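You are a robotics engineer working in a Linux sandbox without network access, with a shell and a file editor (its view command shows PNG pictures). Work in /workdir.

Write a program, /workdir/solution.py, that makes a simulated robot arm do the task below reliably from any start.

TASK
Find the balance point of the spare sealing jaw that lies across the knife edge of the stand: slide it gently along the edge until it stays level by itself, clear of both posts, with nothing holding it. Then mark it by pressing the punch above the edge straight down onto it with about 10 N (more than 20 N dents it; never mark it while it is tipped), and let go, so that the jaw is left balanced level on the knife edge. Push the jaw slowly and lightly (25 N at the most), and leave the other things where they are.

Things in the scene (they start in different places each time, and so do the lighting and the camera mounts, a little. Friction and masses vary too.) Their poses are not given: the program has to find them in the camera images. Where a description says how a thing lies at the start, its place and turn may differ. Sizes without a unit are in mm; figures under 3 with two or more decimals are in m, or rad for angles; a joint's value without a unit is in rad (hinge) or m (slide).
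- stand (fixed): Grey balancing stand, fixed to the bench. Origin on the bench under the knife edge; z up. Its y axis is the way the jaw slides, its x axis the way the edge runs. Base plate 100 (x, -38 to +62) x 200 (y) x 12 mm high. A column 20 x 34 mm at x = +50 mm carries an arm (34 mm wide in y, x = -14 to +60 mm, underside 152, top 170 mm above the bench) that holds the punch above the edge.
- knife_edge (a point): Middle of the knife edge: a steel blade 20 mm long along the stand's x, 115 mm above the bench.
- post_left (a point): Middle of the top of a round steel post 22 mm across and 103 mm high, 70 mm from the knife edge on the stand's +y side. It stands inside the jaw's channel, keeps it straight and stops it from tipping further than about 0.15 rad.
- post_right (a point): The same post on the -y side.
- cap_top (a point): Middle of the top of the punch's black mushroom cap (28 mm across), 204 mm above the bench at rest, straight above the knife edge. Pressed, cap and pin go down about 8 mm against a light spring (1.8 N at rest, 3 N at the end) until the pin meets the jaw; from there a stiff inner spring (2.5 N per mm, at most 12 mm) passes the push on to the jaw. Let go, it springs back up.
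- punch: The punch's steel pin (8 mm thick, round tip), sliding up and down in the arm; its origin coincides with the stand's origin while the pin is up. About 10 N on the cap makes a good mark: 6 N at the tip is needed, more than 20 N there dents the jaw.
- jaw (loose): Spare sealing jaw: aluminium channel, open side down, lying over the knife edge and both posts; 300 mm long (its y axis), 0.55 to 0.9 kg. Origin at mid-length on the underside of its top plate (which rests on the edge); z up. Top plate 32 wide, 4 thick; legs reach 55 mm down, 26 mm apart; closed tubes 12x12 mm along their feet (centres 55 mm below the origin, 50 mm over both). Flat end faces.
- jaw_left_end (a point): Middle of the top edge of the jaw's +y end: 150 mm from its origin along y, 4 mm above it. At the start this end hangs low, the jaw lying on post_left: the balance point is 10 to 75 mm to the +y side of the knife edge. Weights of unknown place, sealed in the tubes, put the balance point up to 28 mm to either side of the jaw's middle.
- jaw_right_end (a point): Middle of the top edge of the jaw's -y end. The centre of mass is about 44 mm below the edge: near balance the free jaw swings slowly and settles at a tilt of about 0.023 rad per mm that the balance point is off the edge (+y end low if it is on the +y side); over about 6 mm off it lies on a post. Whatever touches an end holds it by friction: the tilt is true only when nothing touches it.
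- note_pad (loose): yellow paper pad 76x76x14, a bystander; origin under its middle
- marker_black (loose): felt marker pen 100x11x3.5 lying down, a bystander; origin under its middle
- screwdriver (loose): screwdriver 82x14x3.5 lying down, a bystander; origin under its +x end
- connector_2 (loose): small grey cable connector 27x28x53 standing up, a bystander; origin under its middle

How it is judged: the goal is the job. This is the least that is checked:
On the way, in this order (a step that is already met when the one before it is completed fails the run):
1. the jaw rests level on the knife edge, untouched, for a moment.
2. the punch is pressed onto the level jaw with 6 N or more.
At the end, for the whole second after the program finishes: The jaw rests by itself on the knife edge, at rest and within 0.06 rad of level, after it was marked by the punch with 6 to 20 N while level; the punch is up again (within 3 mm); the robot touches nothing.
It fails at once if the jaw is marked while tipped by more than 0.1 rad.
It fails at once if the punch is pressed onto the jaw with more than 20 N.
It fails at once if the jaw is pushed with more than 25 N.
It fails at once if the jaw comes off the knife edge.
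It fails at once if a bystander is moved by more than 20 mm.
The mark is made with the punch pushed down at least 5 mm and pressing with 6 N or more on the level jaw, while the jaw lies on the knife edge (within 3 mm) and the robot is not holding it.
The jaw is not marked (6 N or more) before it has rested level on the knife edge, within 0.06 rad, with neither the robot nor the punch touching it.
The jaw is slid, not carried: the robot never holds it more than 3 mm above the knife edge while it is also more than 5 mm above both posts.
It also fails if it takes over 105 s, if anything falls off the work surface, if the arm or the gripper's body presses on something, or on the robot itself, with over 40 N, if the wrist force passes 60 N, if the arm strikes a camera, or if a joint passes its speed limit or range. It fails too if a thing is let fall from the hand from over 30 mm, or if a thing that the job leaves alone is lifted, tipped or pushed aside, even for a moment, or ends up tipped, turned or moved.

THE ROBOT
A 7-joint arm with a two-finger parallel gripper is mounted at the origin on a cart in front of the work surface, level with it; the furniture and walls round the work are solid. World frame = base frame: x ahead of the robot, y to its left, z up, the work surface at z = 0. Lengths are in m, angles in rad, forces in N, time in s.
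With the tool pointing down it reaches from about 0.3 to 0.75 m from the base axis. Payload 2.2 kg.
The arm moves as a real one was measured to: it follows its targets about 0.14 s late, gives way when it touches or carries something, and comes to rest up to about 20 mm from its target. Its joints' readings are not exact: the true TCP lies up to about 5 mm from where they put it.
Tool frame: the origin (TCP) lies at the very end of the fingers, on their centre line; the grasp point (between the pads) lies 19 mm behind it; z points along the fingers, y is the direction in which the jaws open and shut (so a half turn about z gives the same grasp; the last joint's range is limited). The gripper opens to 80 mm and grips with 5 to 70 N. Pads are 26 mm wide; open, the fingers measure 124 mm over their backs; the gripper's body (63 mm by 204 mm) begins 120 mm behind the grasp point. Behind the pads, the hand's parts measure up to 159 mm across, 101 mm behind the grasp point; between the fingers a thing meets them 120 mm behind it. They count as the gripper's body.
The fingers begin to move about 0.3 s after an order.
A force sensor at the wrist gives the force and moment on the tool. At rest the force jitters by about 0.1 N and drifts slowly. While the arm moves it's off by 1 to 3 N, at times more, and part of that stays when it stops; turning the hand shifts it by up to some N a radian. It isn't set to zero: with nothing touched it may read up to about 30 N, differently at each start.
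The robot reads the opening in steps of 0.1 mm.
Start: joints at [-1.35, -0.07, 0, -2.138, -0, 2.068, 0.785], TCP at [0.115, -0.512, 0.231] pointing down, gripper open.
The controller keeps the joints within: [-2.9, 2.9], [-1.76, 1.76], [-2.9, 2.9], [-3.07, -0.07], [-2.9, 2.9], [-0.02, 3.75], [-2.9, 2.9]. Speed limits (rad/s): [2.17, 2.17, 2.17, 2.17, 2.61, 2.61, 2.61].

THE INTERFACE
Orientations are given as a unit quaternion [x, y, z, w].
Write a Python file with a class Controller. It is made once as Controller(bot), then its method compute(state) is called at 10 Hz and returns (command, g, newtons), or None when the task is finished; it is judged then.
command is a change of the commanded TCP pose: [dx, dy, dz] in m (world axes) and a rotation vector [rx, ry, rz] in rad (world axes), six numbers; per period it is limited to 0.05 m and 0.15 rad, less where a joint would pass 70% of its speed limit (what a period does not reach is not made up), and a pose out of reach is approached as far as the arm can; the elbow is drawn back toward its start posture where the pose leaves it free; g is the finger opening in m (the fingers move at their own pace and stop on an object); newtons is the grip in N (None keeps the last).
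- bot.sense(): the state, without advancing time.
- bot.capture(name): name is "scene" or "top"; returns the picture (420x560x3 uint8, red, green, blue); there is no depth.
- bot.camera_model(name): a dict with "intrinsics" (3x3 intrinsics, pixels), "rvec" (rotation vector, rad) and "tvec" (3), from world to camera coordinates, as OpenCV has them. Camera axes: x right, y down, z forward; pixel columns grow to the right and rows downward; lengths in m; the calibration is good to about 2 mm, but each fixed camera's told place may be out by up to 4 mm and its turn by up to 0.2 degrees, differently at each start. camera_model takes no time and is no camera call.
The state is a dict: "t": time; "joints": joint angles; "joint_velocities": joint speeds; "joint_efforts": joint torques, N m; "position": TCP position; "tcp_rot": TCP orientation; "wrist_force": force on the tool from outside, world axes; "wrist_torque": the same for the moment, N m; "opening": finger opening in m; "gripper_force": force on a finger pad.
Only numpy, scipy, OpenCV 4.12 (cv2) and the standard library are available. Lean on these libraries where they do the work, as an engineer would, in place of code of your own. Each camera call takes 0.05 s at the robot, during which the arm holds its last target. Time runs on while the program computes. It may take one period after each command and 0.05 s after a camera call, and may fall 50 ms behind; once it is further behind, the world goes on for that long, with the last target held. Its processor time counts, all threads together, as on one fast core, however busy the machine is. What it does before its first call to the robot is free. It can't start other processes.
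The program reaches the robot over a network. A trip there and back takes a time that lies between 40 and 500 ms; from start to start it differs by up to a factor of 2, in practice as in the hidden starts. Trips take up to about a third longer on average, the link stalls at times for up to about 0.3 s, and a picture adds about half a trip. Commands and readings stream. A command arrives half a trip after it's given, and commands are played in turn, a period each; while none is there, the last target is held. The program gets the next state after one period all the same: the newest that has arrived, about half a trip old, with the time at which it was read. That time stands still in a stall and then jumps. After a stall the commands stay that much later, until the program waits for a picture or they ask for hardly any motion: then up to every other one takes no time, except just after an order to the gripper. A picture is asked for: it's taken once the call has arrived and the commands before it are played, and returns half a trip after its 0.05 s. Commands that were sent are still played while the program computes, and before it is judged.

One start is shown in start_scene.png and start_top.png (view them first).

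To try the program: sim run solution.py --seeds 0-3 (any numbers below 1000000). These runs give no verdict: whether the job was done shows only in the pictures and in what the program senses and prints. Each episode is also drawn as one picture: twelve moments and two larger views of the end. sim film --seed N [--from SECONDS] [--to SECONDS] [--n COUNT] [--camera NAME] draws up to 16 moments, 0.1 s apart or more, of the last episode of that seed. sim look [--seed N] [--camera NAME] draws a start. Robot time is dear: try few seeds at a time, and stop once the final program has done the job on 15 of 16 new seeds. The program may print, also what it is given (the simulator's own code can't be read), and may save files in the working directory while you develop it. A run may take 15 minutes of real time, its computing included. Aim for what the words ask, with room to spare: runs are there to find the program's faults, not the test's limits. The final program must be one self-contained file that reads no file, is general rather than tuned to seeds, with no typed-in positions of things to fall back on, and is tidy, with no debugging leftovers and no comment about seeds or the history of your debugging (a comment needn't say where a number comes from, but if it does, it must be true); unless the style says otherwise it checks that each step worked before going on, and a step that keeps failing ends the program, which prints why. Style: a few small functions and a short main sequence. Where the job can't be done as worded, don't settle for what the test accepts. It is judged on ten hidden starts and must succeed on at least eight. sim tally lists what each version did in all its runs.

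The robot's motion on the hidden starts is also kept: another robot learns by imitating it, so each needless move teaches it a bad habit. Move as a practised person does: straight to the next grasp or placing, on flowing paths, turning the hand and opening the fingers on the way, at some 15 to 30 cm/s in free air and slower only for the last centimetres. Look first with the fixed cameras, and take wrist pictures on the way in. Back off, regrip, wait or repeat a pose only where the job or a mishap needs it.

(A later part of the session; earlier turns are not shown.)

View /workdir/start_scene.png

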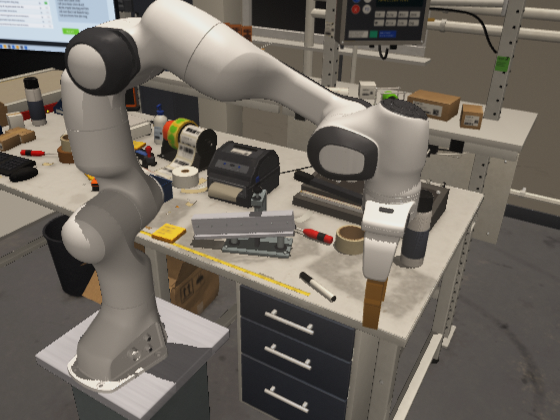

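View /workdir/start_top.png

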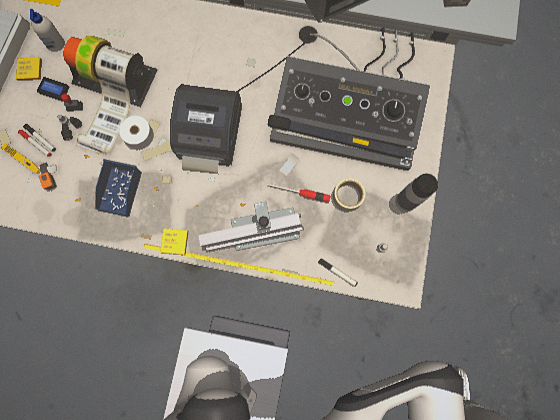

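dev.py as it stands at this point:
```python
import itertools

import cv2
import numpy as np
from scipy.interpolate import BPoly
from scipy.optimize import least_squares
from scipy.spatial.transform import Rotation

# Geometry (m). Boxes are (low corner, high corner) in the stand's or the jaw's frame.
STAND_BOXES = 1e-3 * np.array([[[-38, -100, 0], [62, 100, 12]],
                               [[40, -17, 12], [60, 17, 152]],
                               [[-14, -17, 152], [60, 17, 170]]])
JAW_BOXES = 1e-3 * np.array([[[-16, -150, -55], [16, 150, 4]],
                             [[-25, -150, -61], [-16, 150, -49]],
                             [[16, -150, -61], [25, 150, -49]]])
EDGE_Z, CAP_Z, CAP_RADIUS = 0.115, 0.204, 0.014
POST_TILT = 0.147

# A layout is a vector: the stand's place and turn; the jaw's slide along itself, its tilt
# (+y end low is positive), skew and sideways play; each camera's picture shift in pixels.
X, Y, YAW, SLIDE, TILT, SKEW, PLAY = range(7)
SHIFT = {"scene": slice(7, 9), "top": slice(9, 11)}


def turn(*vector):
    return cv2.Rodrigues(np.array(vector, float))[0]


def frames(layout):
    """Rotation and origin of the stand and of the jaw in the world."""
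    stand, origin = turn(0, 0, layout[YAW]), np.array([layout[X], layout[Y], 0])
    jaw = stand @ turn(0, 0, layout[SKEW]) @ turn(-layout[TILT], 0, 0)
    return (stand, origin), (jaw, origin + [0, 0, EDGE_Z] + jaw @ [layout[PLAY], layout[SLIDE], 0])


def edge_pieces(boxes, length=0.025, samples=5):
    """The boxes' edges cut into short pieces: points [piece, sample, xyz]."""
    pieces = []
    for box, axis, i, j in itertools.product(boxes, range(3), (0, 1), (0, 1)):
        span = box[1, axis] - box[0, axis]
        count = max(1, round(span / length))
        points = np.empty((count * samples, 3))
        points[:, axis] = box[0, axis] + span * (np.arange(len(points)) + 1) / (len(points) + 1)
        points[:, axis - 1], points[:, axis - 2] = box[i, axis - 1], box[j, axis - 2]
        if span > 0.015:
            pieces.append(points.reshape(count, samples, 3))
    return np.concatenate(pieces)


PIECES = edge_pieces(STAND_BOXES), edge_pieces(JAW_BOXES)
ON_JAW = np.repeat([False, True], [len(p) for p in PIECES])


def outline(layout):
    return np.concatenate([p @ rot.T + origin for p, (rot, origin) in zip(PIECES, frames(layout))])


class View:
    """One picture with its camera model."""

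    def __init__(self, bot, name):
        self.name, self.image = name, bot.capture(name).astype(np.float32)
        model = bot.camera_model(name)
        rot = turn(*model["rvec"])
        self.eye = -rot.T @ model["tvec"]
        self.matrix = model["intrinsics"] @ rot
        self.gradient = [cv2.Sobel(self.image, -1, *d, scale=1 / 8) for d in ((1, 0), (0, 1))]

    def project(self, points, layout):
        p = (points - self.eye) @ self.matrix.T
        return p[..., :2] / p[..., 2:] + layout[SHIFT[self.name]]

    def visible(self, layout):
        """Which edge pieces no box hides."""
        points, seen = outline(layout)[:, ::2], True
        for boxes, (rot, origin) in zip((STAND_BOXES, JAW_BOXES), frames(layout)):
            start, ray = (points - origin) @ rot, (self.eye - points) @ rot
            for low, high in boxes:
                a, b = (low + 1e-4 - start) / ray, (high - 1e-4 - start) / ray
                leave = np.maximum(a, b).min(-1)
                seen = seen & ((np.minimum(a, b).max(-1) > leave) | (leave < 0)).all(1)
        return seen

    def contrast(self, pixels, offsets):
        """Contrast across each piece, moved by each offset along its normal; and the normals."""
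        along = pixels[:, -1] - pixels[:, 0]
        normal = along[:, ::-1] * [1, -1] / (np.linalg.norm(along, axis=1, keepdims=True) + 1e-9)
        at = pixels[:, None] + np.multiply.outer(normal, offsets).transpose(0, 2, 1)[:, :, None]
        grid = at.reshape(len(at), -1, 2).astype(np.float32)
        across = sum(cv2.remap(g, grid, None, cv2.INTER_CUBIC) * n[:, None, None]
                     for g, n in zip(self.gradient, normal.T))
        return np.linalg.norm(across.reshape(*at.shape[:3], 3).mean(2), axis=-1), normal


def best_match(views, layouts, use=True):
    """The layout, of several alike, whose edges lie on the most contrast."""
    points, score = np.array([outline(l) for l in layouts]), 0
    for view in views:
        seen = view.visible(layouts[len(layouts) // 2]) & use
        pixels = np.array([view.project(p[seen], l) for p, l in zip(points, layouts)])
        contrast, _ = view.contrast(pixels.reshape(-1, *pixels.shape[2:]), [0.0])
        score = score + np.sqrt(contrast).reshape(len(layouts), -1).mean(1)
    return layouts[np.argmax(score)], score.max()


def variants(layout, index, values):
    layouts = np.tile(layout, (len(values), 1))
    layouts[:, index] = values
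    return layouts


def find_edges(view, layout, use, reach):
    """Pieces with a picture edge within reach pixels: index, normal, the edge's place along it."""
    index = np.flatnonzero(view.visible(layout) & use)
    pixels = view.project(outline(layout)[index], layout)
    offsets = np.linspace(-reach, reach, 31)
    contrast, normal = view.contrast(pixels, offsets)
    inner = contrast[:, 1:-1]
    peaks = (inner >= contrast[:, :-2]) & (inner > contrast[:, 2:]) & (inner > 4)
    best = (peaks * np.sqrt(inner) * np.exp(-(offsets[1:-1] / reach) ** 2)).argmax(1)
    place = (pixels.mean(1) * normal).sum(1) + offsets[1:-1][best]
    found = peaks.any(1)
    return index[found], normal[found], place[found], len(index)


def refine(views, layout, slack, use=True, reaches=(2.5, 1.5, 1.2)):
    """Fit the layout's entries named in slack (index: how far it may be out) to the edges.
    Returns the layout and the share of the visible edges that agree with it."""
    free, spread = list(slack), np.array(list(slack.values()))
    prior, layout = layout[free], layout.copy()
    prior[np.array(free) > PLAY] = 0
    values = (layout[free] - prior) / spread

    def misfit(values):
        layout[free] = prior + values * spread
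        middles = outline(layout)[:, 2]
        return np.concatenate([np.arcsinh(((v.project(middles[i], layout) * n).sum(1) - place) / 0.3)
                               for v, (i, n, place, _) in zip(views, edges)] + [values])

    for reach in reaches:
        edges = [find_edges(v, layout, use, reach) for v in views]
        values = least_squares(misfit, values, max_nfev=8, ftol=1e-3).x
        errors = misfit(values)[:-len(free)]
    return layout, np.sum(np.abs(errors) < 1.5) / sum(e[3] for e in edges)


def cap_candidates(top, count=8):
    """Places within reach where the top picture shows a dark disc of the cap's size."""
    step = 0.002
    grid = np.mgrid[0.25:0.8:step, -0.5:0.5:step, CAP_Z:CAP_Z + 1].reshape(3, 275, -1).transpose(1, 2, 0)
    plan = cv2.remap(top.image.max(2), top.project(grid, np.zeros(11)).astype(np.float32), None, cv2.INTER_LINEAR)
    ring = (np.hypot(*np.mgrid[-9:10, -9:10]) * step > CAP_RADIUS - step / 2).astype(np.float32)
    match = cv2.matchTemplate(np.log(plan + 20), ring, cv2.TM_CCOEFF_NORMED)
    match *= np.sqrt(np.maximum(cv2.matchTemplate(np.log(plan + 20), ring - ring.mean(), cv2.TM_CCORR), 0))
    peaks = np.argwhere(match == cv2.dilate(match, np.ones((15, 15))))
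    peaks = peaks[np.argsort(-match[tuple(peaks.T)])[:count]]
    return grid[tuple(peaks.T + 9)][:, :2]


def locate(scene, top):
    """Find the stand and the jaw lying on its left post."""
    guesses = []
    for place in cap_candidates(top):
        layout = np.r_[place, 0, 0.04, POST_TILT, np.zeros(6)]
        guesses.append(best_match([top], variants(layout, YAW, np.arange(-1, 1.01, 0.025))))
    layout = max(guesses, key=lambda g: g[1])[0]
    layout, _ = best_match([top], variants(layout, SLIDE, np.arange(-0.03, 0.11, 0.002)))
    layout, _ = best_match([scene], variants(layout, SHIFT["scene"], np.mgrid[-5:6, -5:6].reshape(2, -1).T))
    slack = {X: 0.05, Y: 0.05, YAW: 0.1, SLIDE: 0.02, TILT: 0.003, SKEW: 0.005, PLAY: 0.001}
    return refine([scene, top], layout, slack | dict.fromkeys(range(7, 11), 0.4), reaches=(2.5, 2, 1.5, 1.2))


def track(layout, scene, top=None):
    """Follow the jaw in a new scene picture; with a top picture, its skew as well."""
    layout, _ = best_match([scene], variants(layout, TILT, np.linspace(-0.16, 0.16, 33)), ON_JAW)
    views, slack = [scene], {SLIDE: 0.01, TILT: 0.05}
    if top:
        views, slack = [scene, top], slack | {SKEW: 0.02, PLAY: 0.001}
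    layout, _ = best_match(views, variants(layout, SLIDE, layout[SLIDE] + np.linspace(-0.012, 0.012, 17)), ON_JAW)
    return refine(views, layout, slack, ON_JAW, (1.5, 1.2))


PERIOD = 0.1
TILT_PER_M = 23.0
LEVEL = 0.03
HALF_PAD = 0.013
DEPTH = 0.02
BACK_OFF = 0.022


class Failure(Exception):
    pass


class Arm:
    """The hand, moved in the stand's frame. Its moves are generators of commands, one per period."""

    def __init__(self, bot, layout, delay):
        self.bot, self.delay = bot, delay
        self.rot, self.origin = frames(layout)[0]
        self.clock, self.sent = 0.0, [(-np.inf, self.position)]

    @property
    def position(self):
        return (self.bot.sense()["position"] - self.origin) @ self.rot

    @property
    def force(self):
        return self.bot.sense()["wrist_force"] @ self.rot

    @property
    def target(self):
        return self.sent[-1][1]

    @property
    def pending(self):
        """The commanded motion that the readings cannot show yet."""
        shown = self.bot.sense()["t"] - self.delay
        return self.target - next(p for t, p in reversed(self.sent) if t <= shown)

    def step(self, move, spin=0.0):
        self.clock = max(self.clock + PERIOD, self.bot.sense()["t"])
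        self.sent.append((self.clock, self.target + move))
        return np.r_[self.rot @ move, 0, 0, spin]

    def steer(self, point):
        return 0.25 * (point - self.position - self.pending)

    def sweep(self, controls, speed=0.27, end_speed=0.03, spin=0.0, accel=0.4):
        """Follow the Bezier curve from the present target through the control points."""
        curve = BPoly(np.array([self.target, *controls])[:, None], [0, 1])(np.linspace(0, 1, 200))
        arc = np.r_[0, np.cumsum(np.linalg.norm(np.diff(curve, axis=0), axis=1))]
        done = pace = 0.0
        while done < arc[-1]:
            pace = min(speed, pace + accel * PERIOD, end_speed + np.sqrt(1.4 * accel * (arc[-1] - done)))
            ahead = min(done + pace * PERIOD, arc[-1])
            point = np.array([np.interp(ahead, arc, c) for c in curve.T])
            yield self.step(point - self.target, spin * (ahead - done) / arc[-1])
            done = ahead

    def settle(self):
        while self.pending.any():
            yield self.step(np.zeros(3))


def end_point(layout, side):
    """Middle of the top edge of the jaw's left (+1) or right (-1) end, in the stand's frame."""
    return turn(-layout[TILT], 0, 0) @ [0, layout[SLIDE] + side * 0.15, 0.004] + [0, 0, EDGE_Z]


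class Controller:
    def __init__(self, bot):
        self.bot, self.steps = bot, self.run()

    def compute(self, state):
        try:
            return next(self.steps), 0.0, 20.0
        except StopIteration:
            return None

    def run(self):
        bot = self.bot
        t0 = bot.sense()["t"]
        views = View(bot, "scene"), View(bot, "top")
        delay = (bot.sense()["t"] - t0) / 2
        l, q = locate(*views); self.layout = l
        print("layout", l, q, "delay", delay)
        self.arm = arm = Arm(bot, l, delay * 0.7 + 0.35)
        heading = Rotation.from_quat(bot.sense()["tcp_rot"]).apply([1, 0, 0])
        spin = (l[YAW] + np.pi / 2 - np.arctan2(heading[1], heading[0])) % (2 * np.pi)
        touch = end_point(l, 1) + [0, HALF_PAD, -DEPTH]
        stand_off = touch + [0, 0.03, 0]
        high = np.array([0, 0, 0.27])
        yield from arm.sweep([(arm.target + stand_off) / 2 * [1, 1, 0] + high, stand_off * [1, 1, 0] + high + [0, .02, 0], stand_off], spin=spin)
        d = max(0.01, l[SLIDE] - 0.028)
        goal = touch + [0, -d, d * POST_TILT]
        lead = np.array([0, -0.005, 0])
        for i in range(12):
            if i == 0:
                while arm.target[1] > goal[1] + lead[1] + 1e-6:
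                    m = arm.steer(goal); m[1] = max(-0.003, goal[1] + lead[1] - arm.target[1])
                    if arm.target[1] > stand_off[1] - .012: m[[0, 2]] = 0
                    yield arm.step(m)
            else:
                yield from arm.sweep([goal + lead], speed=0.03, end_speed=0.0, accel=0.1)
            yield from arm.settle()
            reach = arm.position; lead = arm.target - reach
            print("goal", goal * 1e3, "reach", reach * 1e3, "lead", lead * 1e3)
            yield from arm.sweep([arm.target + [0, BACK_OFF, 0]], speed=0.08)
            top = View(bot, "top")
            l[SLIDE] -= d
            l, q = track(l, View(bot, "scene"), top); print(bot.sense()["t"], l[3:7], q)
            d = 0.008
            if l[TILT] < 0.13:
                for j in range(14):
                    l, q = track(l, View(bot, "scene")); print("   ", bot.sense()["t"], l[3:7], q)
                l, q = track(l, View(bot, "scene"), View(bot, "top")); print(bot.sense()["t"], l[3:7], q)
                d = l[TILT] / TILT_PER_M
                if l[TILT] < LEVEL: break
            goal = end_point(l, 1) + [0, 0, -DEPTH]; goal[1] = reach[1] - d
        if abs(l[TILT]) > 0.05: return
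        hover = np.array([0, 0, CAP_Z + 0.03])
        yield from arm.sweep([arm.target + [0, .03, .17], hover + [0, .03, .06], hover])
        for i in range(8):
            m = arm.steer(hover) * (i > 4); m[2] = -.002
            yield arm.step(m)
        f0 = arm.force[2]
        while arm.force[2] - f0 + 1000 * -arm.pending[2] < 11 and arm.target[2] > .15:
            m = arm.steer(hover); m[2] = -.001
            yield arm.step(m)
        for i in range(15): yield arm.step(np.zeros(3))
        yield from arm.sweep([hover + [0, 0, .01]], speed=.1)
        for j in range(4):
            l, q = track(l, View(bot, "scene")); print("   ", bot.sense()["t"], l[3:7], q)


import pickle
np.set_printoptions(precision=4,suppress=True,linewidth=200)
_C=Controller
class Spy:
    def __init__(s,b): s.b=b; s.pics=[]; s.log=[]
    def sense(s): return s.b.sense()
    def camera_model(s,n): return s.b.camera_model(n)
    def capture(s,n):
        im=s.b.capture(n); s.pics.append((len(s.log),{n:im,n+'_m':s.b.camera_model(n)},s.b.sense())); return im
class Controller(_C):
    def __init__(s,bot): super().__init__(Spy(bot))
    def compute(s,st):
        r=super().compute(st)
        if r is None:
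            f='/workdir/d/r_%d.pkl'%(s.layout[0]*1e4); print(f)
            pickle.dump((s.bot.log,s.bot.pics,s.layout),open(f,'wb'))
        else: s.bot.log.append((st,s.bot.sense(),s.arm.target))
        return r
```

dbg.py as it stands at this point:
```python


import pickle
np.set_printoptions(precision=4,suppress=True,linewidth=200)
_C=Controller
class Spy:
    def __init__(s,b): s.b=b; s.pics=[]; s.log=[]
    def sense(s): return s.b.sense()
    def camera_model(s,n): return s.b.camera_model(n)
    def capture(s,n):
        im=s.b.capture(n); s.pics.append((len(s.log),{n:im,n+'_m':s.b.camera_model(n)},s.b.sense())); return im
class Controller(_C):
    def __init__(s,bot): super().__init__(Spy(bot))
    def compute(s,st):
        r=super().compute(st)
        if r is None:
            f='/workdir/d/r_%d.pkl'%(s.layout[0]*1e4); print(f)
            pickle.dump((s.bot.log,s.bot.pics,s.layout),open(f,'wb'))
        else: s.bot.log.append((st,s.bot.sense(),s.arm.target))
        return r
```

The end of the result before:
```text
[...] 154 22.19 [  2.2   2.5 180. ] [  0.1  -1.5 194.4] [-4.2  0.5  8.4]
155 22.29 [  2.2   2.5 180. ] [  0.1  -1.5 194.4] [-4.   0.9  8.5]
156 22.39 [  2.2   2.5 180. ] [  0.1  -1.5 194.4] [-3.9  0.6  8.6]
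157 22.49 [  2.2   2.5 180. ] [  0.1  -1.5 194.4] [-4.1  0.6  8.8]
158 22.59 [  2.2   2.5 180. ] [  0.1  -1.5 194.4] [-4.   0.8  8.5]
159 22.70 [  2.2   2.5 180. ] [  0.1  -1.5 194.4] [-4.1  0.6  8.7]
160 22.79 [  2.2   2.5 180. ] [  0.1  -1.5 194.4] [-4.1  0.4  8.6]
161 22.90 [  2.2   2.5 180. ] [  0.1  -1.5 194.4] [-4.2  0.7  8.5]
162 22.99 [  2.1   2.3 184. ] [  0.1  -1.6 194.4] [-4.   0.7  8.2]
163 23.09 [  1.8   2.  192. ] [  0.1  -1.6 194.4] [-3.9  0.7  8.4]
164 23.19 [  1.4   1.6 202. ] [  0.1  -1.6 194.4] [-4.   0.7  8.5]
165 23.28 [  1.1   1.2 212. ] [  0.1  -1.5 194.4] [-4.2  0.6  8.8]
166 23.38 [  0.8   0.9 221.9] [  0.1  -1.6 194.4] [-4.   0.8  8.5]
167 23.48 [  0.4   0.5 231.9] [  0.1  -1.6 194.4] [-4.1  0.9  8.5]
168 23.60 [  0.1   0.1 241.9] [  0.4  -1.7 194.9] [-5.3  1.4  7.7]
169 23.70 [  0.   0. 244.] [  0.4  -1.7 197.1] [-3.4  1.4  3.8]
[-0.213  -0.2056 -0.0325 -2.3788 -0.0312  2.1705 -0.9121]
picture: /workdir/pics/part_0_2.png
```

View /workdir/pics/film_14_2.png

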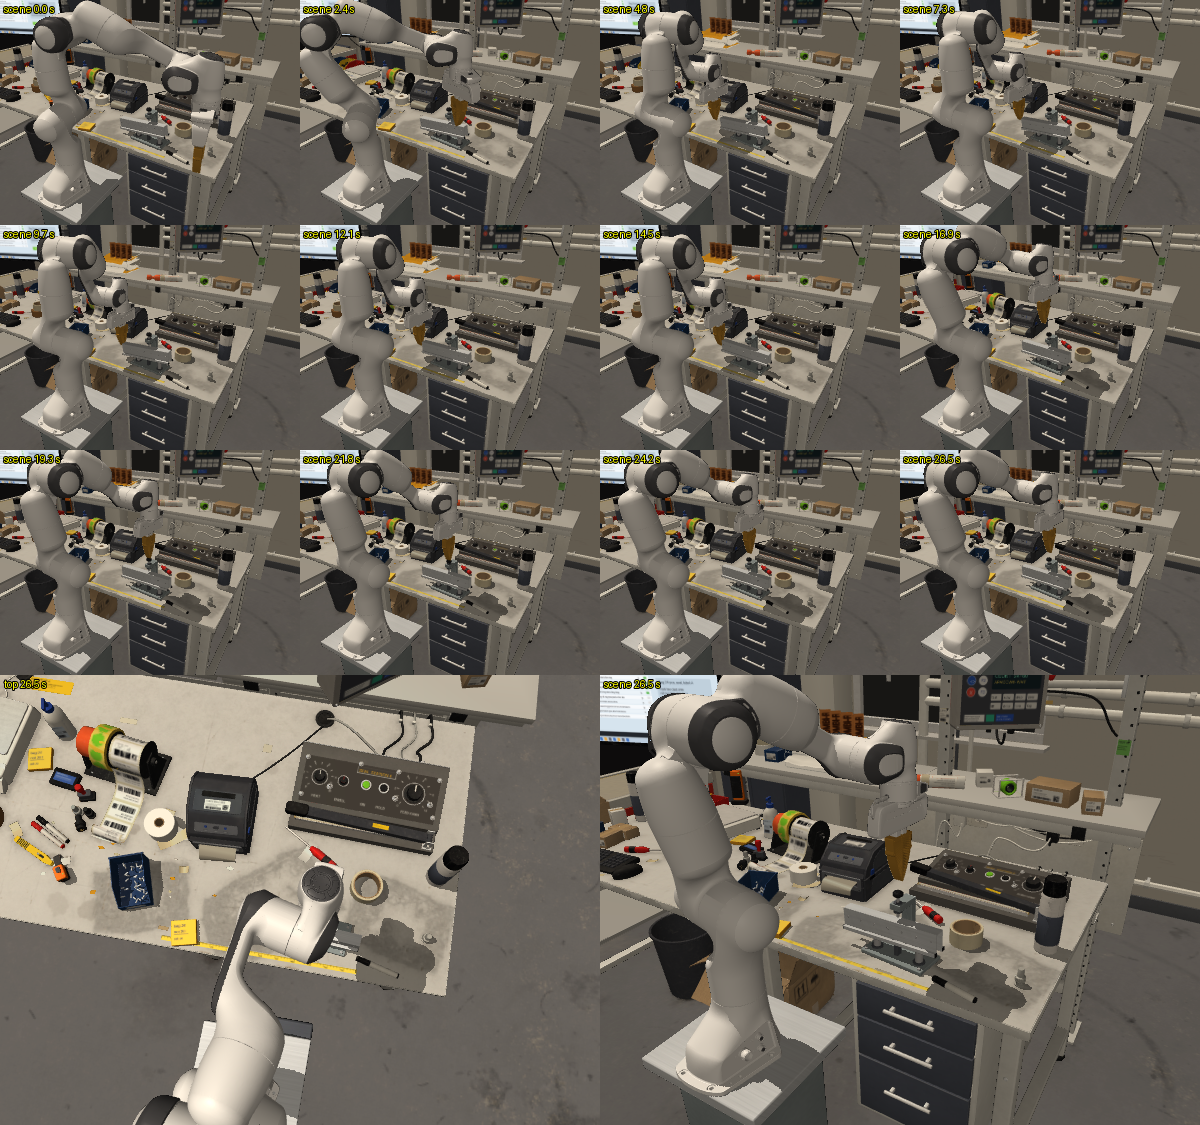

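```bash
cd /workdir; cat > f.py <<'E'
import numpy as np
from scipy.optimize import least_squares
t=np.array([10.4,10.6917,10.9917,11.2917,11.5917,11.8833,12.2,12.5,12.8,13.0917,13.3917,13.7,13.9917,14.3,14.6])-10.4
y=np.array([.0145,.0954,-.0444,.105,.0124,.0237,.0843,-.0224,.0849,.0216,.0206,.0718,-.0018,.0663,.0273])
f=lambda p:p[0]+np.exp(-p[4]*t)*(p[1]*np.cos(p[3]*t)+p[2]*np.sin(p[3]*t))-y
r=min((least_squares(f,[0,.01,.01,w,.2]) for w in np.arange(4,10,.5)),key=lambda r:r.cost)
print(r.x,r.fun.round(4))
E
python3 f.py
```

```text
[ 0.0366146  -0.02359237 -0.08850393 12.60976744  0.22065167] [-0.0015  0.0027  0.0013 -0.0027 -0.0045  0.0053  0.003   0.0014 -0.0063
 -0.0026  0.0027  0.0028 -0.0031 -0.0012  0.0026]
```

```bash
cd /workdir; cat > solution.py <<'E'
"""Balance the sealing jaw on the knife edge and mark it with the punch.

The stand and the jaw are found by fitting a box model to the edges in both fixed cameras.
The side of the shut fingers nudges the jaw's low end and backs off to let it show its true
tilt, until it swings about level. Once the swing has died down, the fingertips press the cap.
"""
import itertools

import cv2
import numpy as np
from scipy.interpolate import BPoly
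from scipy.optimize import least_squares
from scipy.spatial.transform import Rotation

# The things (m, rad). Boxes are (low corner, high corner) in the stand's or the jaw's frame.
STAND_BOXES = 1e-3 * np.array([[[-38, -100, 0], [62, 100, 12]],
                               [[40, -17, 12], [60, 17, 152]],
                               [[-14, -17, 152], [60, 17, 170]]])
JAW_BOXES = 1e-3 * np.array([[[-16, -150, -55], [16, 150, 4]],
                             [[-25, -150, -61], [-16, 150, -49]],
                             [[16, -150, -61], [25, 150, -49]]])
HALF_LENGTH, PLATE = JAW_BOXES[0, 1, 1:]
EDGE_Z, CAP_Z, CAP_RADIUS = 0.115, 0.204, 0.014
POST_TILT = 0.147       # tilt of the jaw lying on a post
TILT_PER_M = 23.0       # tilt of the free jaw per metre off balance
BALANCE_RANGE = 0.028   # how far the balance point may be from the jaw's middle

# The job (m, rad, N, s).
PERIOD = 0.1
HALF_PAD = 0.013        # from the TCP to the side of the fingers
DEPTH = 0.02            # how far the fingertips reach below the end's top edge
SEARCH_STEP = 0.008     # a push this long cannot take the jaw from a post far past level
BACK_OFF = 0.022        # enough to overcome the arm's friction and clear the swinging end
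LEVEL, MARKABLE = 0.028, 0.045
STILL = 0.008           # a swing this small counts as rest
PUSH_LIMIT, MARK_FORCE = 12.0, 11.0
ARM_STIFFNESS = 800.0   # N per m of command while pressing the cap
HOVER = np.array([0, 0, CAP_Z + 0.022])

# A layout is a vector: the stand's place and turn; the jaw's slide along itself, its tilt
# (+y end low is positive), skew and sideways play; each camera's picture shift in pixels.
X, Y, YAW, SLIDE, TILT, SKEW, PLAY = range(7)
SHIFT = {"scene": slice(7, 9), "top": slice(9, 11)}


class Failure(Exception):
    """A step did not work and the job cannot go on."""


# ---------------------------------------------------------------- model

def turn(*vector):
    return cv2.Rodrigues(np.array(vector, float))[0]


def frames(layout):
    """Rotation and origin of the stand and of the jaw in the world."""
    stand, origin = turn(0, 0, layout[YAW]), np.array([layout[X], layout[Y], 0])
    jaw = stand @ turn(0, 0, layout[SKEW]) @ turn(-layout[TILT], 0, 0)
    return (stand, origin), (jaw, origin + [0, 0, EDGE_Z] + jaw @ [layout[PLAY], layout[SLIDE], 0])


def push_point(side, slide, tilt):
    """The TCP, in the stand's frame, with the fingers against the left (+1) or right (-1) end."""
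    edge = turn(-tilt, 0, 0) @ [0, slide + side * HALF_LENGTH, PLATE]
    return edge + [0, side * HALF_PAD, EDGE_Z - DEPTH]


def edge_pieces(boxes, length=0.025, samples=5):
    """The boxes' longer edges cut into short pieces: points [piece, sample, xyz]."""
    pieces = []
    for box, axis, i, j in itertools.product(boxes, range(3), (0, 1), (0, 1)):
        low, high = box[:, axis]
        if high - low > 0.015:
            points = np.empty((round((high - low) / length) * samples, 3))
            points[:, axis] = np.linspace(low, high, len(points) + 2)[1:-1]
            points[:, axis - 1], points[:, axis - 2] = box[i, axis - 1], box[j, axis - 2]
            pieces.append(points.reshape(-1, samples, 3))
    return np.concatenate(pieces)


PIECES = edge_pieces(STAND_BOXES), edge_pieces(JAW_BOXES)
ON_JAW = np.repeat([False, True], [len(p) for p in PIECES])


def outline(layout):
    """All edge pieces in the world."""
    return np.concatenate([p @ rot.T + origin for p, (rot, origin) in zip(PIECES, frames(layout))])


# ---------------------------------------------------------------- vision

class View:
    """A new picture, with its time and its camera model."""

    def __init__(self, bot, name):
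        self.name, self.image = name, bot.capture(name).astype(np.float32)
        self.time, model = bot.sense()["t"], bot.camera_model(name)
        rot = turn(*model["rvec"])
        self.eye, self.matrix = -rot.T @ model["tvec"], model["intrinsics"] @ rot
        self.gradient = [cv2.Sobel(self.image, -1, *d, scale=1 / 8) for d in ((1, 0), (0, 1))]

    def project(self, points, layout):
        p = (points - self.eye) @ self.matrix.T
        return p[..., :2] / p[..., 2:] + layout[SHIFT[self.name]]

    def visible(self, layout):
        """Which edge pieces no box hides."""
        points, seen = outline(layout)[:, ::2], True
        for boxes, (rot, origin) in zip((STAND_BOXES, JAW_BOXES), frames(layout)):
            start, ray = (points - origin) @ rot, (self.eye - points) @ rot
            for low, high in boxes:
                a, b = (low + 1e-4 - start) / ray, (high - 1e-4 - start) / ray
                enter, leave = np.minimum(a, b).max(-1), np.maximum(a, b).min(-1)
                seen = seen & ((enter > leave) | (leave < 0)).all(1)
        return seen

    def contrast(self, pixels, offsets):
        """Contrast across each piece, moved by each offset along its normal; and the normals."""
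        along = pixels[:, -1] - pixels[:, 0]
        normal = along[:, ::-1] * [1, -1] / (np.linalg.norm(along, axis=1, keepdims=True) + 1e-9)
        at = pixels[:, None] + np.einsum("pd,o->pod", normal, offsets)[:, :, None]
        grid = at.reshape(len(at), -1, 2).astype(np.float32)
        across = sum(cv2.remap(g, grid, None, cv2.INTER_CUBIC) * n[:, None, None]
                     for g, n in zip(self.gradient, normal.T))
        return np.linalg.norm(across.reshape(*at.shape[:3], 3).mean(2), axis=-1), normal

    def edges(self, layout, use, reach):
        """The pieces with a picture edge within reach pixels, their normals, the edges' places
        along these, and the number of pieces tried."""
        index = np.flatnonzero(self.visible(layout) & use)
        pixels = self.project(outline(layout)[index], layout)
        offsets = np.linspace(-reach, reach, 31)
        contrast, normal = self.contrast(pixels, offsets)
        inner, offsets = contrast[:, 1:-1], offsets[1:-1]
        peaks = (inner >= contrast[:, :-2]) & (inner > contrast[:, 2:]) & (inner > 4)
        best = (peaks * np.sqrt(inner) * np.exp(-(offsets / reach) ** 2)).argmax(1)
        place, found = (pixels.mean(1) * normal).sum(1) + offsets[best], peaks.any(1)
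        return index[found], normal[found], place[found], len(index)


def scan(view, layout, entry, values, use=True):
    """Try values for an entry of the layout; return the layout with most contrast, and its score."""
    layouts = np.tile(layout, (len(values), 1))
    layouts[:, entry] = values
    seen = view.visible(layouts[len(layouts) // 2]) & use
    pixels = np.concatenate([view.project(outline(trial)[seen], trial) for trial in layouts])
    scores = np.sqrt(view.contrast(pixels, [0.0])[0]).reshape(len(layouts), -1).mean(1)
    return layouts[scores.argmax()], scores.max()


def refine(views, layout, slack, use=True, reaches=(1.5, 1.2)):
    """Fit the entries in slack (entry: how far it may be out) to the pictures' edges.
    Returns the layout and the share of the visible pieces that agree with it."""
    free, spread = np.array(list(slack)), np.array(list(slack.values()))
    layout, prior = layout.copy(), np.where(free > PLAY, 0, layout[free])

    def misfit(values):
        layout[free] = prior + values * spread
        middles = outline(layout).mean(1)
        gaps = [(view.project(middles[index], layout) * normal).sum(1) - place
                for view, (index, normal, place, _) in zip(views, edges)]
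        return np.r_[np.arcsinh(np.concatenate(gaps) / 0.3), values]

    for reach in reaches:
        edges = [view.edges(layout, use, reach) for view in views]
        fit = least_squares(misfit, (layout[free] - prior) / spread, max_nfev=8, ftol=1e-3)
        errors = misfit(fit.x)[:-len(free)]
    return layout, np.sum(np.abs(errors) < 1.5) / sum(e[-1] for e in edges)


def cap_candidates(top, count=10, step=0.002):
    """Places within the arm's reach where the top picture shows a dark disc of the cap's size."""
    x, y = np.mgrid[0.25:0.8:step, -0.5:0.5:step]
    grid = np.dstack([x, y, np.full_like(x, CAP_Z)])
    pixels = top.project(grid, np.zeros(11)).astype(np.float32)
    plan = np.log(cv2.remap(top.image.max(2), pixels, None, cv2.INTER_LINEAR) + 20)
    disc = (np.hypot(*np.mgrid[-9:10, -9:10]) * step > CAP_RADIUS - step / 2).astype(np.float32)
    shape, depth = (cv2.matchTemplate(plan, disc, m) for m in (cv2.TM_CCOEFF_NORMED, cv2.TM_CCOEFF))
    match = shape * np.sqrt(depth.clip(0))
    peaks = np.argwhere(match == cv2.dilate(match, np.ones((15, 15))))
    peaks = peaks[np.argsort(-match[tuple(peaks.T)])[:count]]
    return grid[tuple(peaks.T + 9)][:, :2]


def locate(scene, top):
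    """Find the stand with the jaw lying on its left post: the layout and its agreement."""
    slides, yaws = np.arange(-0.03, 0.11, 0.002), np.arange(-1, 1.01, 0.025)
    guesses = [scan(top, np.r_[place, 0, slides.mean(), POST_TILT, np.zeros(6)], YAW, yaws)
               for place in cap_candidates(top)]
    layout, _ = max(guesses, key=lambda guess: guess[1])
    layout, _ = scan(top, layout, SLIDE, slides)
    layout, _ = scan(scene, layout, SHIFT["scene"], np.mgrid[-6:7, -6:7].reshape(2, -1).T)
    slack = {X: 0.05, Y: 0.05, YAW: 0.1, SLIDE: 0.02, TILT: 0.003, SKEW: 0.005, PLAY: 0.001}
    slack.update(dict.fromkeys(range(PLAY + 1, len(layout)), 0.4))
    return refine([scene, top], layout, slack, reaches=(2.5, 2, 1.5, 1.2))


def track_tilt(scene, layout):
    """Follow the jaw's tilt and slide in a scene picture: the layout and its agreement."""
    layout, _ = scan(scene, layout, TILT, np.linspace(-0.16, 0.16, 33), ON_JAW)
    layout, _ = scan(scene, layout, SLIDE, layout[SLIDE] + np.linspace(-0.012, 0.012, 17), ON_JAW)
    return refine([scene], layout, {SLIDE: 0.01, TILT: 0.05}, ON_JAW)


def track_skew(top, layout):
    """The jaw's skew between the posts, which the scene camera would mistake for tilt."""
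    guess, _ = scan(top, layout, SKEW, np.linspace(-0.035, 0.035, 15), ON_JAW)
    fit, agreement = refine([top], guess, {SLIDE: 0.005, SKEW: 0.02, PLAY: 0.001}, ON_JAW)
    return fit[SKEW] if agreement > 0.35 else layout[SKEW]


def fit_swing(times, tilts):
    """The tilt the jaw swings about, its uncertainty, and the swing's present amplitude.
    Averages damped sine fits over their rates, and over which one sample, if any, is mistimed."""
    rates = np.add.outer(1j * np.arange(5.5, 10.5, 0.04), [-0.12, -0.22, -0.35]).ravel()
    wave = np.exp(np.outer(rates, times - times[0]))
    basis = np.dstack([np.ones(wave.shape), wave.real, wave.imag])
    keep = 1 - np.eye(len(times) + 1, len(times))
    weight = keep / (0.0015 + 0.035 * np.ptp(tilts)) ** 2
    normal = np.einsum("kn,rni,rnj->krij", weight, basis, basis, optimize=True) + np.eye(3) / 0.1 ** 2
    moment = np.einsum("kn,rni->kri", weight * tilts, basis)
    covariance = np.linalg.inv(normal)
    fit = np.einsum("krij,krj->kri", covariance, moment)
    misfit = (weight @ tilts ** 2)[:, None] - (fit * moment).sum(-1)
    cost = misfit + np.log(np.linalg.det(normal)) + 12 * (keep == 0).sum(1, keepdims=True)
    chance = np.exp((cost.min() - cost) / 2)
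    centre = np.average(fit[..., 0], weights=chance)
    variance = np.average((fit[..., 0] - centre) ** 2 + covariance[..., 0, 0], weights=chance)
    amplitude = np.average(np.hypot(fit[..., 1], fit[..., 2]) * np.abs(wave[:, -1]), weights=chance)
    return centre, np.sqrt(variance * max(1, misfit.min() / len(times))), amplitude


# ---------------------------------------------------------------- motion

class Arm:
    """The hand, moved in the stand's frame. Moves are generators of one command per period."""

    def __init__(self, bot, layout, delay):
        self.bot, self.delay = bot, delay
        self.rot, self.origin = frames(layout)[0]
        self.sent = [(-np.inf, self.position)]
        heading = Rotation.from_quat(bot.sense()["tcp_rot"]).apply([1, 0, 0])
        # The turn still needed to point the fingers' flat sides along the jaw.
        self.spin = (layout[YAW] + np.pi / 2 - np.arctan2(heading[1], heading[0])) % (2 * np.pi)

    @property
    def position(self):
        return (self.bot.sense()["position"] - self.origin) @ self.rot

    @property
    def force(self):
        return self.bot.sense()["wrist_force"] @ self.rot

    @property
    def target(self):
        return self.sent[-1][1]

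    @property
    def pending(self):
        """The commanded motion that the readings cannot show yet."""
        shown = self.bot.sense()["t"] - self.delay
        return self.target - next(target for t, target in reversed(self.sent) if t <= shown)

    def step(self, move=(0, 0, 0), spin=0.0):
        self.sent.append((max(self.sent[-1][0] + PERIOD, self.bot.sense()["t"]), self.target + move))
        self.spin -= spin
        return np.r_[self.rot @ move, 0, 0, spin]

    def hold(self, periods):
        for _ in range(periods):
            yield self.step()

    def sweep(self, *controls, speed=0.27, accel=0.4):
        """Follow the Bezier curve from the present target, turning the hand on the way."""
        curve = BPoly(np.array([self.target, *controls])[:, None], [0, 1])(np.linspace(0, 1, 200))
        arc = np.r_[0, np.cumsum(np.linalg.norm(np.diff(curve, axis=0), axis=1))]
        left, pace = arc[-1], 0.0
        while left > 0:
            pace = min(speed, pace + accel * PERIOD, np.sqrt(1.4 * accel * left), left / PERIOD)
            share, left = pace * PERIOD / left, round(left - pace * PERIOD, 9)
            point = np.array([np.interp(arc[-1] - left, arc, c) for c in curve.T])
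            yield self.step(point - self.target, self.spin * share)

    def travel(self, goal):
        """Arc to the goal above the cap's height, rising clear of the jaw's ends first."""
        start, outward = self.target, [1, 1.12, 0]
        top = [0, 0, (CAP_Z + 0.046 - (start[2] + goal[2]) / 8) / 0.75]
        first = start * outward if start[2] < CAP_Z else (start + goal) * [0.5, 0.5, 0]
        yield from self.sweep(first + top, goal * outward + top, goal)

    def push(self, goal, lead, tolerance):
        """Push along y to the goal, commanding it plus the lead that friction and load take up,
        then make up any shortfall beyond the tolerance."""
        way, free = np.sign(goal[1] - self.position[1]), self.force
        stroke = self.sweep(goal + lead - [0, way * 0.001, 0], speed=0.03, accel=0.1)
        for _ in range(80):
            if np.linalg.norm(self.force - free) > PUSH_LIMIT:
                break
            command = next(stroke, None)
            if command is None:
                short = way * (goal - self.position - self.pending)[1]
                if short < tolerance and abs(self.pending[1]) < 0.0003:
                    return
                command = self.step([0, way * min(short / 2, 0.002) * (short > tolerance), 0])
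            yield command
        yield from self.sweep(self.target - [0, way * 2 * BACK_OFF, 0])
        raise Failure("the jaw does not slide under a light push")

    def press_cap(self):
        """Press down with the marking force, easing off by what the pending motion will add."""
        free = []
        for _ in range(4):
            free.append(self.force[2])
            yield self.step([0, 0, -0.002])
        forces = []
        while self.target[2] > CAP_Z - 0.06 and len(forces) < 120:
            forces.append(self.force[2] - np.mean(free))
            if len(forces) > 3 and np.mean(forces[-3:]) > MARK_FORCE - 1:
                return self.position[2] > CAP_Z - 0.025
            move = 0.2 * (HOVER - self.position - self.pending) * (max(forces) < 1.5)
            short = (MARK_FORCE - forces[-1]) / ARM_STIFFNESS + self.pending[2]
            move[2] = -np.clip(0.4 * short, 0, 0.002)
            yield self.step(move)
        return False


# ---------------------------------------------------------------- the job

class Controller:
    def __init__(self, bot):
        self.bot, self.job = bot, self.run()
        self.arm = self.layout = None
        self.felt = None    # the jaw's slide as the arm's own readings put it
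        self.lead = {side: np.array([0, -side * 0.005, 0]) for side in (1, -1)}

    def compute(self, state):
        try:
            return next(self.job), 0.0, 20.0
        except StopIteration:
            print("Done: the jaw is marked and rests level.")
        except Failure as failure:
            print("Stopped:", failure)
        return None

    def run(self):
        self.find()
        for _ in range(3):
            yield from self.balance()
            yield from self.arm.travel(HOVER)
            if abs((yield from self.watch(STILL))) < MARKABLE:
                break
        else:
            raise Failure("the jaw does not stay level")
        yield from self.mark()
        if abs((yield from self.watch(STILL))) > MARKABLE:
            raise Failure("the jaw is no longer level after marking")

    def find(self):
        """Locate the stand and the jaw; the time a picture takes tells the link's delay."""
        for _ in range(3):
            start = self.bot.sense()["t"]
            scene, top = View(self.bot, "scene"), View(self.bot, "top")
            self.layout, agreement = locate(scene, top)
            if agreement > 0.55:
                self.arm = Arm(self.bot, self.layout, 0.35 + 0.35 * (top.time - start))
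                self.felt = self.layout[SLIDE]
                return
        raise Failure("the stand was not found in the pictures")

    def look(self):
        """Measure the jaw's tilt: the picture's time and the tilt."""
        for _ in range(4):
            scene = View(self.bot, "scene")
            layout, agreement = track_tilt(scene, self.layout)
            if agreement > 0.4:
                self.layout = layout
                return scene.time, layout[TILT]
        raise Failure("the jaw cannot be seen")

    def watch(self, swing=np.inf):
        """Watch the free jaw until its resting tilt is known and it swings less than given."""
        samples = []
        for pause in itertools.islice(itertools.cycle((1, 0, 2)), 90):
            samples.append(self.look())
            if len(samples) > 3:
                tilt, doubt, amplitude = fit_swing(*np.transpose(samples[-10:]))
                if doubt < 0.004 and amplitude < swing:
                    self.layout[TILT] = tilt
                    return tilt
            yield from self.arm.hold(pause)     # uneven, so as not to keep step with the swing
        raise Failure("the jaw does not settle")

    def balance(self):
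        """Nudge the low end until the free jaw swings about level."""
        at_side = 0
        for _ in range(16):
            side = int(np.sign(self.layout[TILT]))
            yield from self.nudge(side, side != at_side)
            at_side = side
            self.look()
            if not on_post(side * self.layout[TILT]) and abs((yield from self.watch())) < LEVEL:
                return
        raise Failure("no balance point was found")

    def nudge(self, side, approach):
        """Push one end toward the balance point and back off."""
        arm, (slide, tilt) = self.arm, self.layout[[SLIDE, TILT]]
        searching = on_post(side * tilt)
        distance = max(SEARCH_STEP, side * slide - BALANCE_RANGE) if searching else abs(tilt) / TILT_PER_M
        if approach:
            yield from arm.travel(push_point(side, self.felt + side * 0.025, tilt))
            distance -= 0.001
        goal = push_point(side, self.felt - side * distance, tilt)
        yield from arm.push(goal, self.lead[side], 0.003 if searching else 0.0005)
        reach = arm.position
        self.lead[side] = arm.target - reach
        moved = side * distance + (goal - reach)[1]
        self.felt -= moved
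        self.layout[SLIDE] -= moved
        if abs(self.felt - slide + moved) > 0.02:
            raise Failure("the jaw does not follow the fingers")
        if searching:
            self.layout[SKEW] = track_skew(View(self.bot, "top"), self.layout)
        # The end sticks to the fingers, so starting the next push to one side straightens the jaw.
        aside = np.clip(-side * self.layout[SKEW] * 0.3, -0.006, 0.006)
        yield from arm.sweep(arm.target + [aside - reach[0], side * BACK_OFF, 0], speed=0.08)
        yield from arm.hold(2)

    def mark(self):
        """Press the punch and let go."""
        marked = yield from self.arm.press_cap()
        yield from self.arm.sweep(np.r_[self.arm.target[:2], HOVER[2] + 0.015], speed=0.15)
        if not marked:
            raise Failure("the punch did not take the marking force")


def on_post(tilt):
    return tilt > POST_TILT - 0.015
E
cat > dbg.py <<'E'


import pickle
np.set_printoptions(precision=4,suppress=True,linewidth=200)
_C=Controller
class Spy:
    def __init__(s,b): s.b=b; s.pics=[]; s.log=[]
    def sense(s): return s.b.sense()
    def camera_model(s,n): return s.b.camera_model(n)
    def capture(s,n):
        im=s.b.capture(n); s.pics.append((len(s.log),{n:im,n+'_m':s.b.camera_model(n)},s.b.sense())); return im
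_tt,_fs,_push,_press=track_tilt,fit_swing,Arm.push,Arm.press_cap
G={'q':1}
def track_tilt(*a):
    r=_tt(*a); G['q']=min(G['q'],r[1]); G['last']=r[0][TILT]; return r
def fit_swing(*a):
    G['fs']=_fs(*a); G['n']+=1; return G['fs']
def push(s,goal,lead,tol):
    f0=s.force; t=s.bot.sense()['t']; m=0
    for c in _push(s,goal,lead,tol):
        m=max(m,abs((s.force-f0)[1])); yield c
    G['push']='err %s lead %s F %.1f %.1fs'%(((s.position-goal)*1e3).round(1),((s.target-s.position)*1e3).round(1),m,s.bot.sense()['t']-t)
def press(s):
    G['f0']=s.force; G['i']=len(s.bot.log); p=s.position
    r=yield from _press(s); print('  press from',(p*1e3).round(1),'to',(s.position*1e3).round(1),(s.force-G['f0']).round(1),len(s.bot.log)-G['i']); return r
Arm.push=push; Arm.press_cap=press
class Controller(_C):
    def __init__(s,bot): super().__init__(Spy(bot))
    def find(s):
        super().find(); s.l0=s.layout.copy(); print('layout',s.layout[:7],'delay %.2f'%s.arm.delay)
    def nudge(s,side,a):
        l=s.layout.copy(); f=s.felt
        yield from super().nudge(side,a)
        print('%.1f side %d from slide %.1f tilt %.3f felt %.1f->%.1f skew %.3f'%(s.bot.sense()['t'],side,l[SLIDE]*1e3,l[TILT],f*1e3,s.felt*1e3,s.layout[SKEW]),G['push'])
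    def watch(s,*a):
        G['n']=3
        r=yield from super().watch(*a); print('  %.1f watch'%s.bot.sense()['t'],np.array(G['fs']),G['n'],'slide %.1f'%(s.layout[SLIDE]*1e3)); return r
    def compute(s,st):
        r=super().compute(st)
        if r is None:
            f='/workdir/d/r_%d.pkl'%(s.l0[0]*1e4)
            if 'i' in G: print('peak cap force %.1f'%max(e[1]['wrist_force'][2]-G['f0'][2] for e in s.bot.log[G['i']:]),end=' ')
            print(f,'min agreement %.2f'%G['q'])
            pickle.dump((s.bot.log,s.bot.pics,s.l0),open(f,'wb'))
        else: s.bot.log.append((st,s.bot.sense(),s.arm.target))
        return r
E
cat solution.py dbg.py > dev.py; sim run dev.py --seeds 0-1
```

```text
seed 0: ran (56.03 s, 0.28 s of it while the program computed)
  peaks (forces smoothed over 0.04 s; joint_speed as a share of its limit): {'wrist_N': 10.53, 'joint_speed': 0.34}
  printed:
    layout [ 0.5492  0.0112 -0.1382  0.0602  0.1461 -0.0041  0.0018] delay 0.60
    9.1 side 1 from slide 60.2 tilt 0.146 felt 60.2->29.3 skew -0.009 err [ 5.6  0.3 -7.3] lead [-5.6 -4.3  7.3] F 3.7 2.8s
    12.2 side 1 from slide 30.7 tilt 0.149 felt 29.3->22.1 skew 0.006 err [ 1.   0.8 -0.4] lead [-6.6 -4.1  7.7] F 2.2 1.7s
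    15.4 side 1 from slide 24.2 tilt 0.147 felt 22.1->17.0 skew 0.017 err [-0.8  2.9  0.6] lead [-5.7 -6.   7.1] F 2.3 1.8s
    18.6 side 1 from slide 17.9 tilt 0.144 felt 17.0->10.4 skew 0.006 err [-0.3  1.4  0.6] lead [-5.4 -6.4  6.5] F 2.8 1.7s
    21.7 side 1 from slide 12.8 tilt 0.140 felt 10.4->3.3 skew 0.002 err [-0.2  0.8  0.2] lead [-5.3 -6.3  6.3] F 3.0 1.7s
    25.0 side 1 from slide 5.9 tilt 0.138 felt 3.3->-3.8 skew -0.003 err [-0.1  0.9  0. ] lead [-5.2 -6.2  6.3] F 3.4 1.8s
      28.0 watch [0.1326 0.0014 0.0004] 5 slide -1.9
    30.9 side 1 from slide -1.9 tilt 0.133 felt -3.8->-10.6 skew -0.005 err [0.2 1.2 0.4] lead [-5.4 -6.4  5.9] F 3.9 1.8s
      34.1 watch [-0.0303  0.0035  0.1079] 6 slide -8.1
    39.1 side -1 from slide -8.1 tilt -0.030 felt -10.6->-9.6 skew -0.005 err [ 2.8  0.7 -4.5] lead [-2.8  3.3  4.5] F 2.0 1.7s
      41.9 watch [0.0185 0.0029 0.0039] 5 slide -11.4
      46.2 watch [0.0188 0.0018 0.0034] 5 slide -7.4
      press from [ -2.1   2.6 224.5] to [ -0.3   0.9 194.3] [-2.6  0.4 10.1] 52
      54.6 watch [0.0193 0.0014 0.0027] 5 slide -7.3
    Done: the jaw is marked and rests level.
    peak cap force 10.4 /workdir/d/r_5492.pkl min agreement 0.59
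seed 1: ran (42.42 s, 0.31 s of it while the program computed)
  peaks (forces smoothed over 0.04 s; joint_speed as a share of its limit): {'wrist_N': 10.73, 'joint_speed': 0.35}
  printed:
    layout [ 0.5193 -0.0308  0.3725  0.044   0.1482 -0.0004  0.001 ] delay 0.58
    8.0 side 1 from slide 44.0 tilt 0.148 felt 44.0->30.3 skew -0.012 err [-1.5  1.3 -4.6] lead [ 1.5 -5.3  4.6] F 3.9 2.2s
    11.1 side 1 from slide 32.8 tilt 0.149 felt 30.3->22.8 skew -0.013 err [ 2.7  0.5 -1.9] lead [-1.3 -4.8  6.5] F 3.1 1.7s
    14.6 side 1 from slide 25.3 tilt 0.147 felt 22.8->17.3 skew -0.008 err [ 1.1  2.5 -2.8] lead [-2.4 -7.9  9.3] F 3.4 2.2s
    17.8 side 1 from slide 20.2 tilt 0.149 felt 17.3->10.1 skew -0.000 err [-0.2  0.8 -0.4] lead [-2.2 -7.7  9.8] F 2.8 1.7s
    20.9 side 1 from slide 13.3 tilt 0.145 felt 10.1->3.2 skew 0.001 err [0.1 1.1 0.4] lead [-2.3 -7.8  9.3] F 3.0 1.7s
      24.0 watch [0.0589 0.0028 0.0573] 6 slide 5.4
    26.2 side 1 from slide 5.4 tilt 0.059 felt 3.2->0.5 skew 0.001 err [ 0.5 -0.1  0.1] lead [-2.8 -6.7  9.3] F 2.0 1.6s
      28.9 watch [-0.0102  0.0034  0.0338] 5 slide 2.9
      33.5 watch [-0.018   0.0013  0.0066] 6 slide 4.8
      press from [ -3.2   4.5 222.2] to [  0.8  -0.7 193.9] [-2.2  1.5 10.5] 49
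      40.9 watch [-0.0196  0.0036  0.0002] 4 slide 2.5
    Done: the jaw is marked and rests level.
    peak cap force 10.9 /workdir/d/r_5193.pkl min agreement 0.74
seed 0 drawn, picture: /workdir/pics/film_16_0.png
seed 1 drawn, picture: /workdir/pics/film_16_1.png
2 run
```

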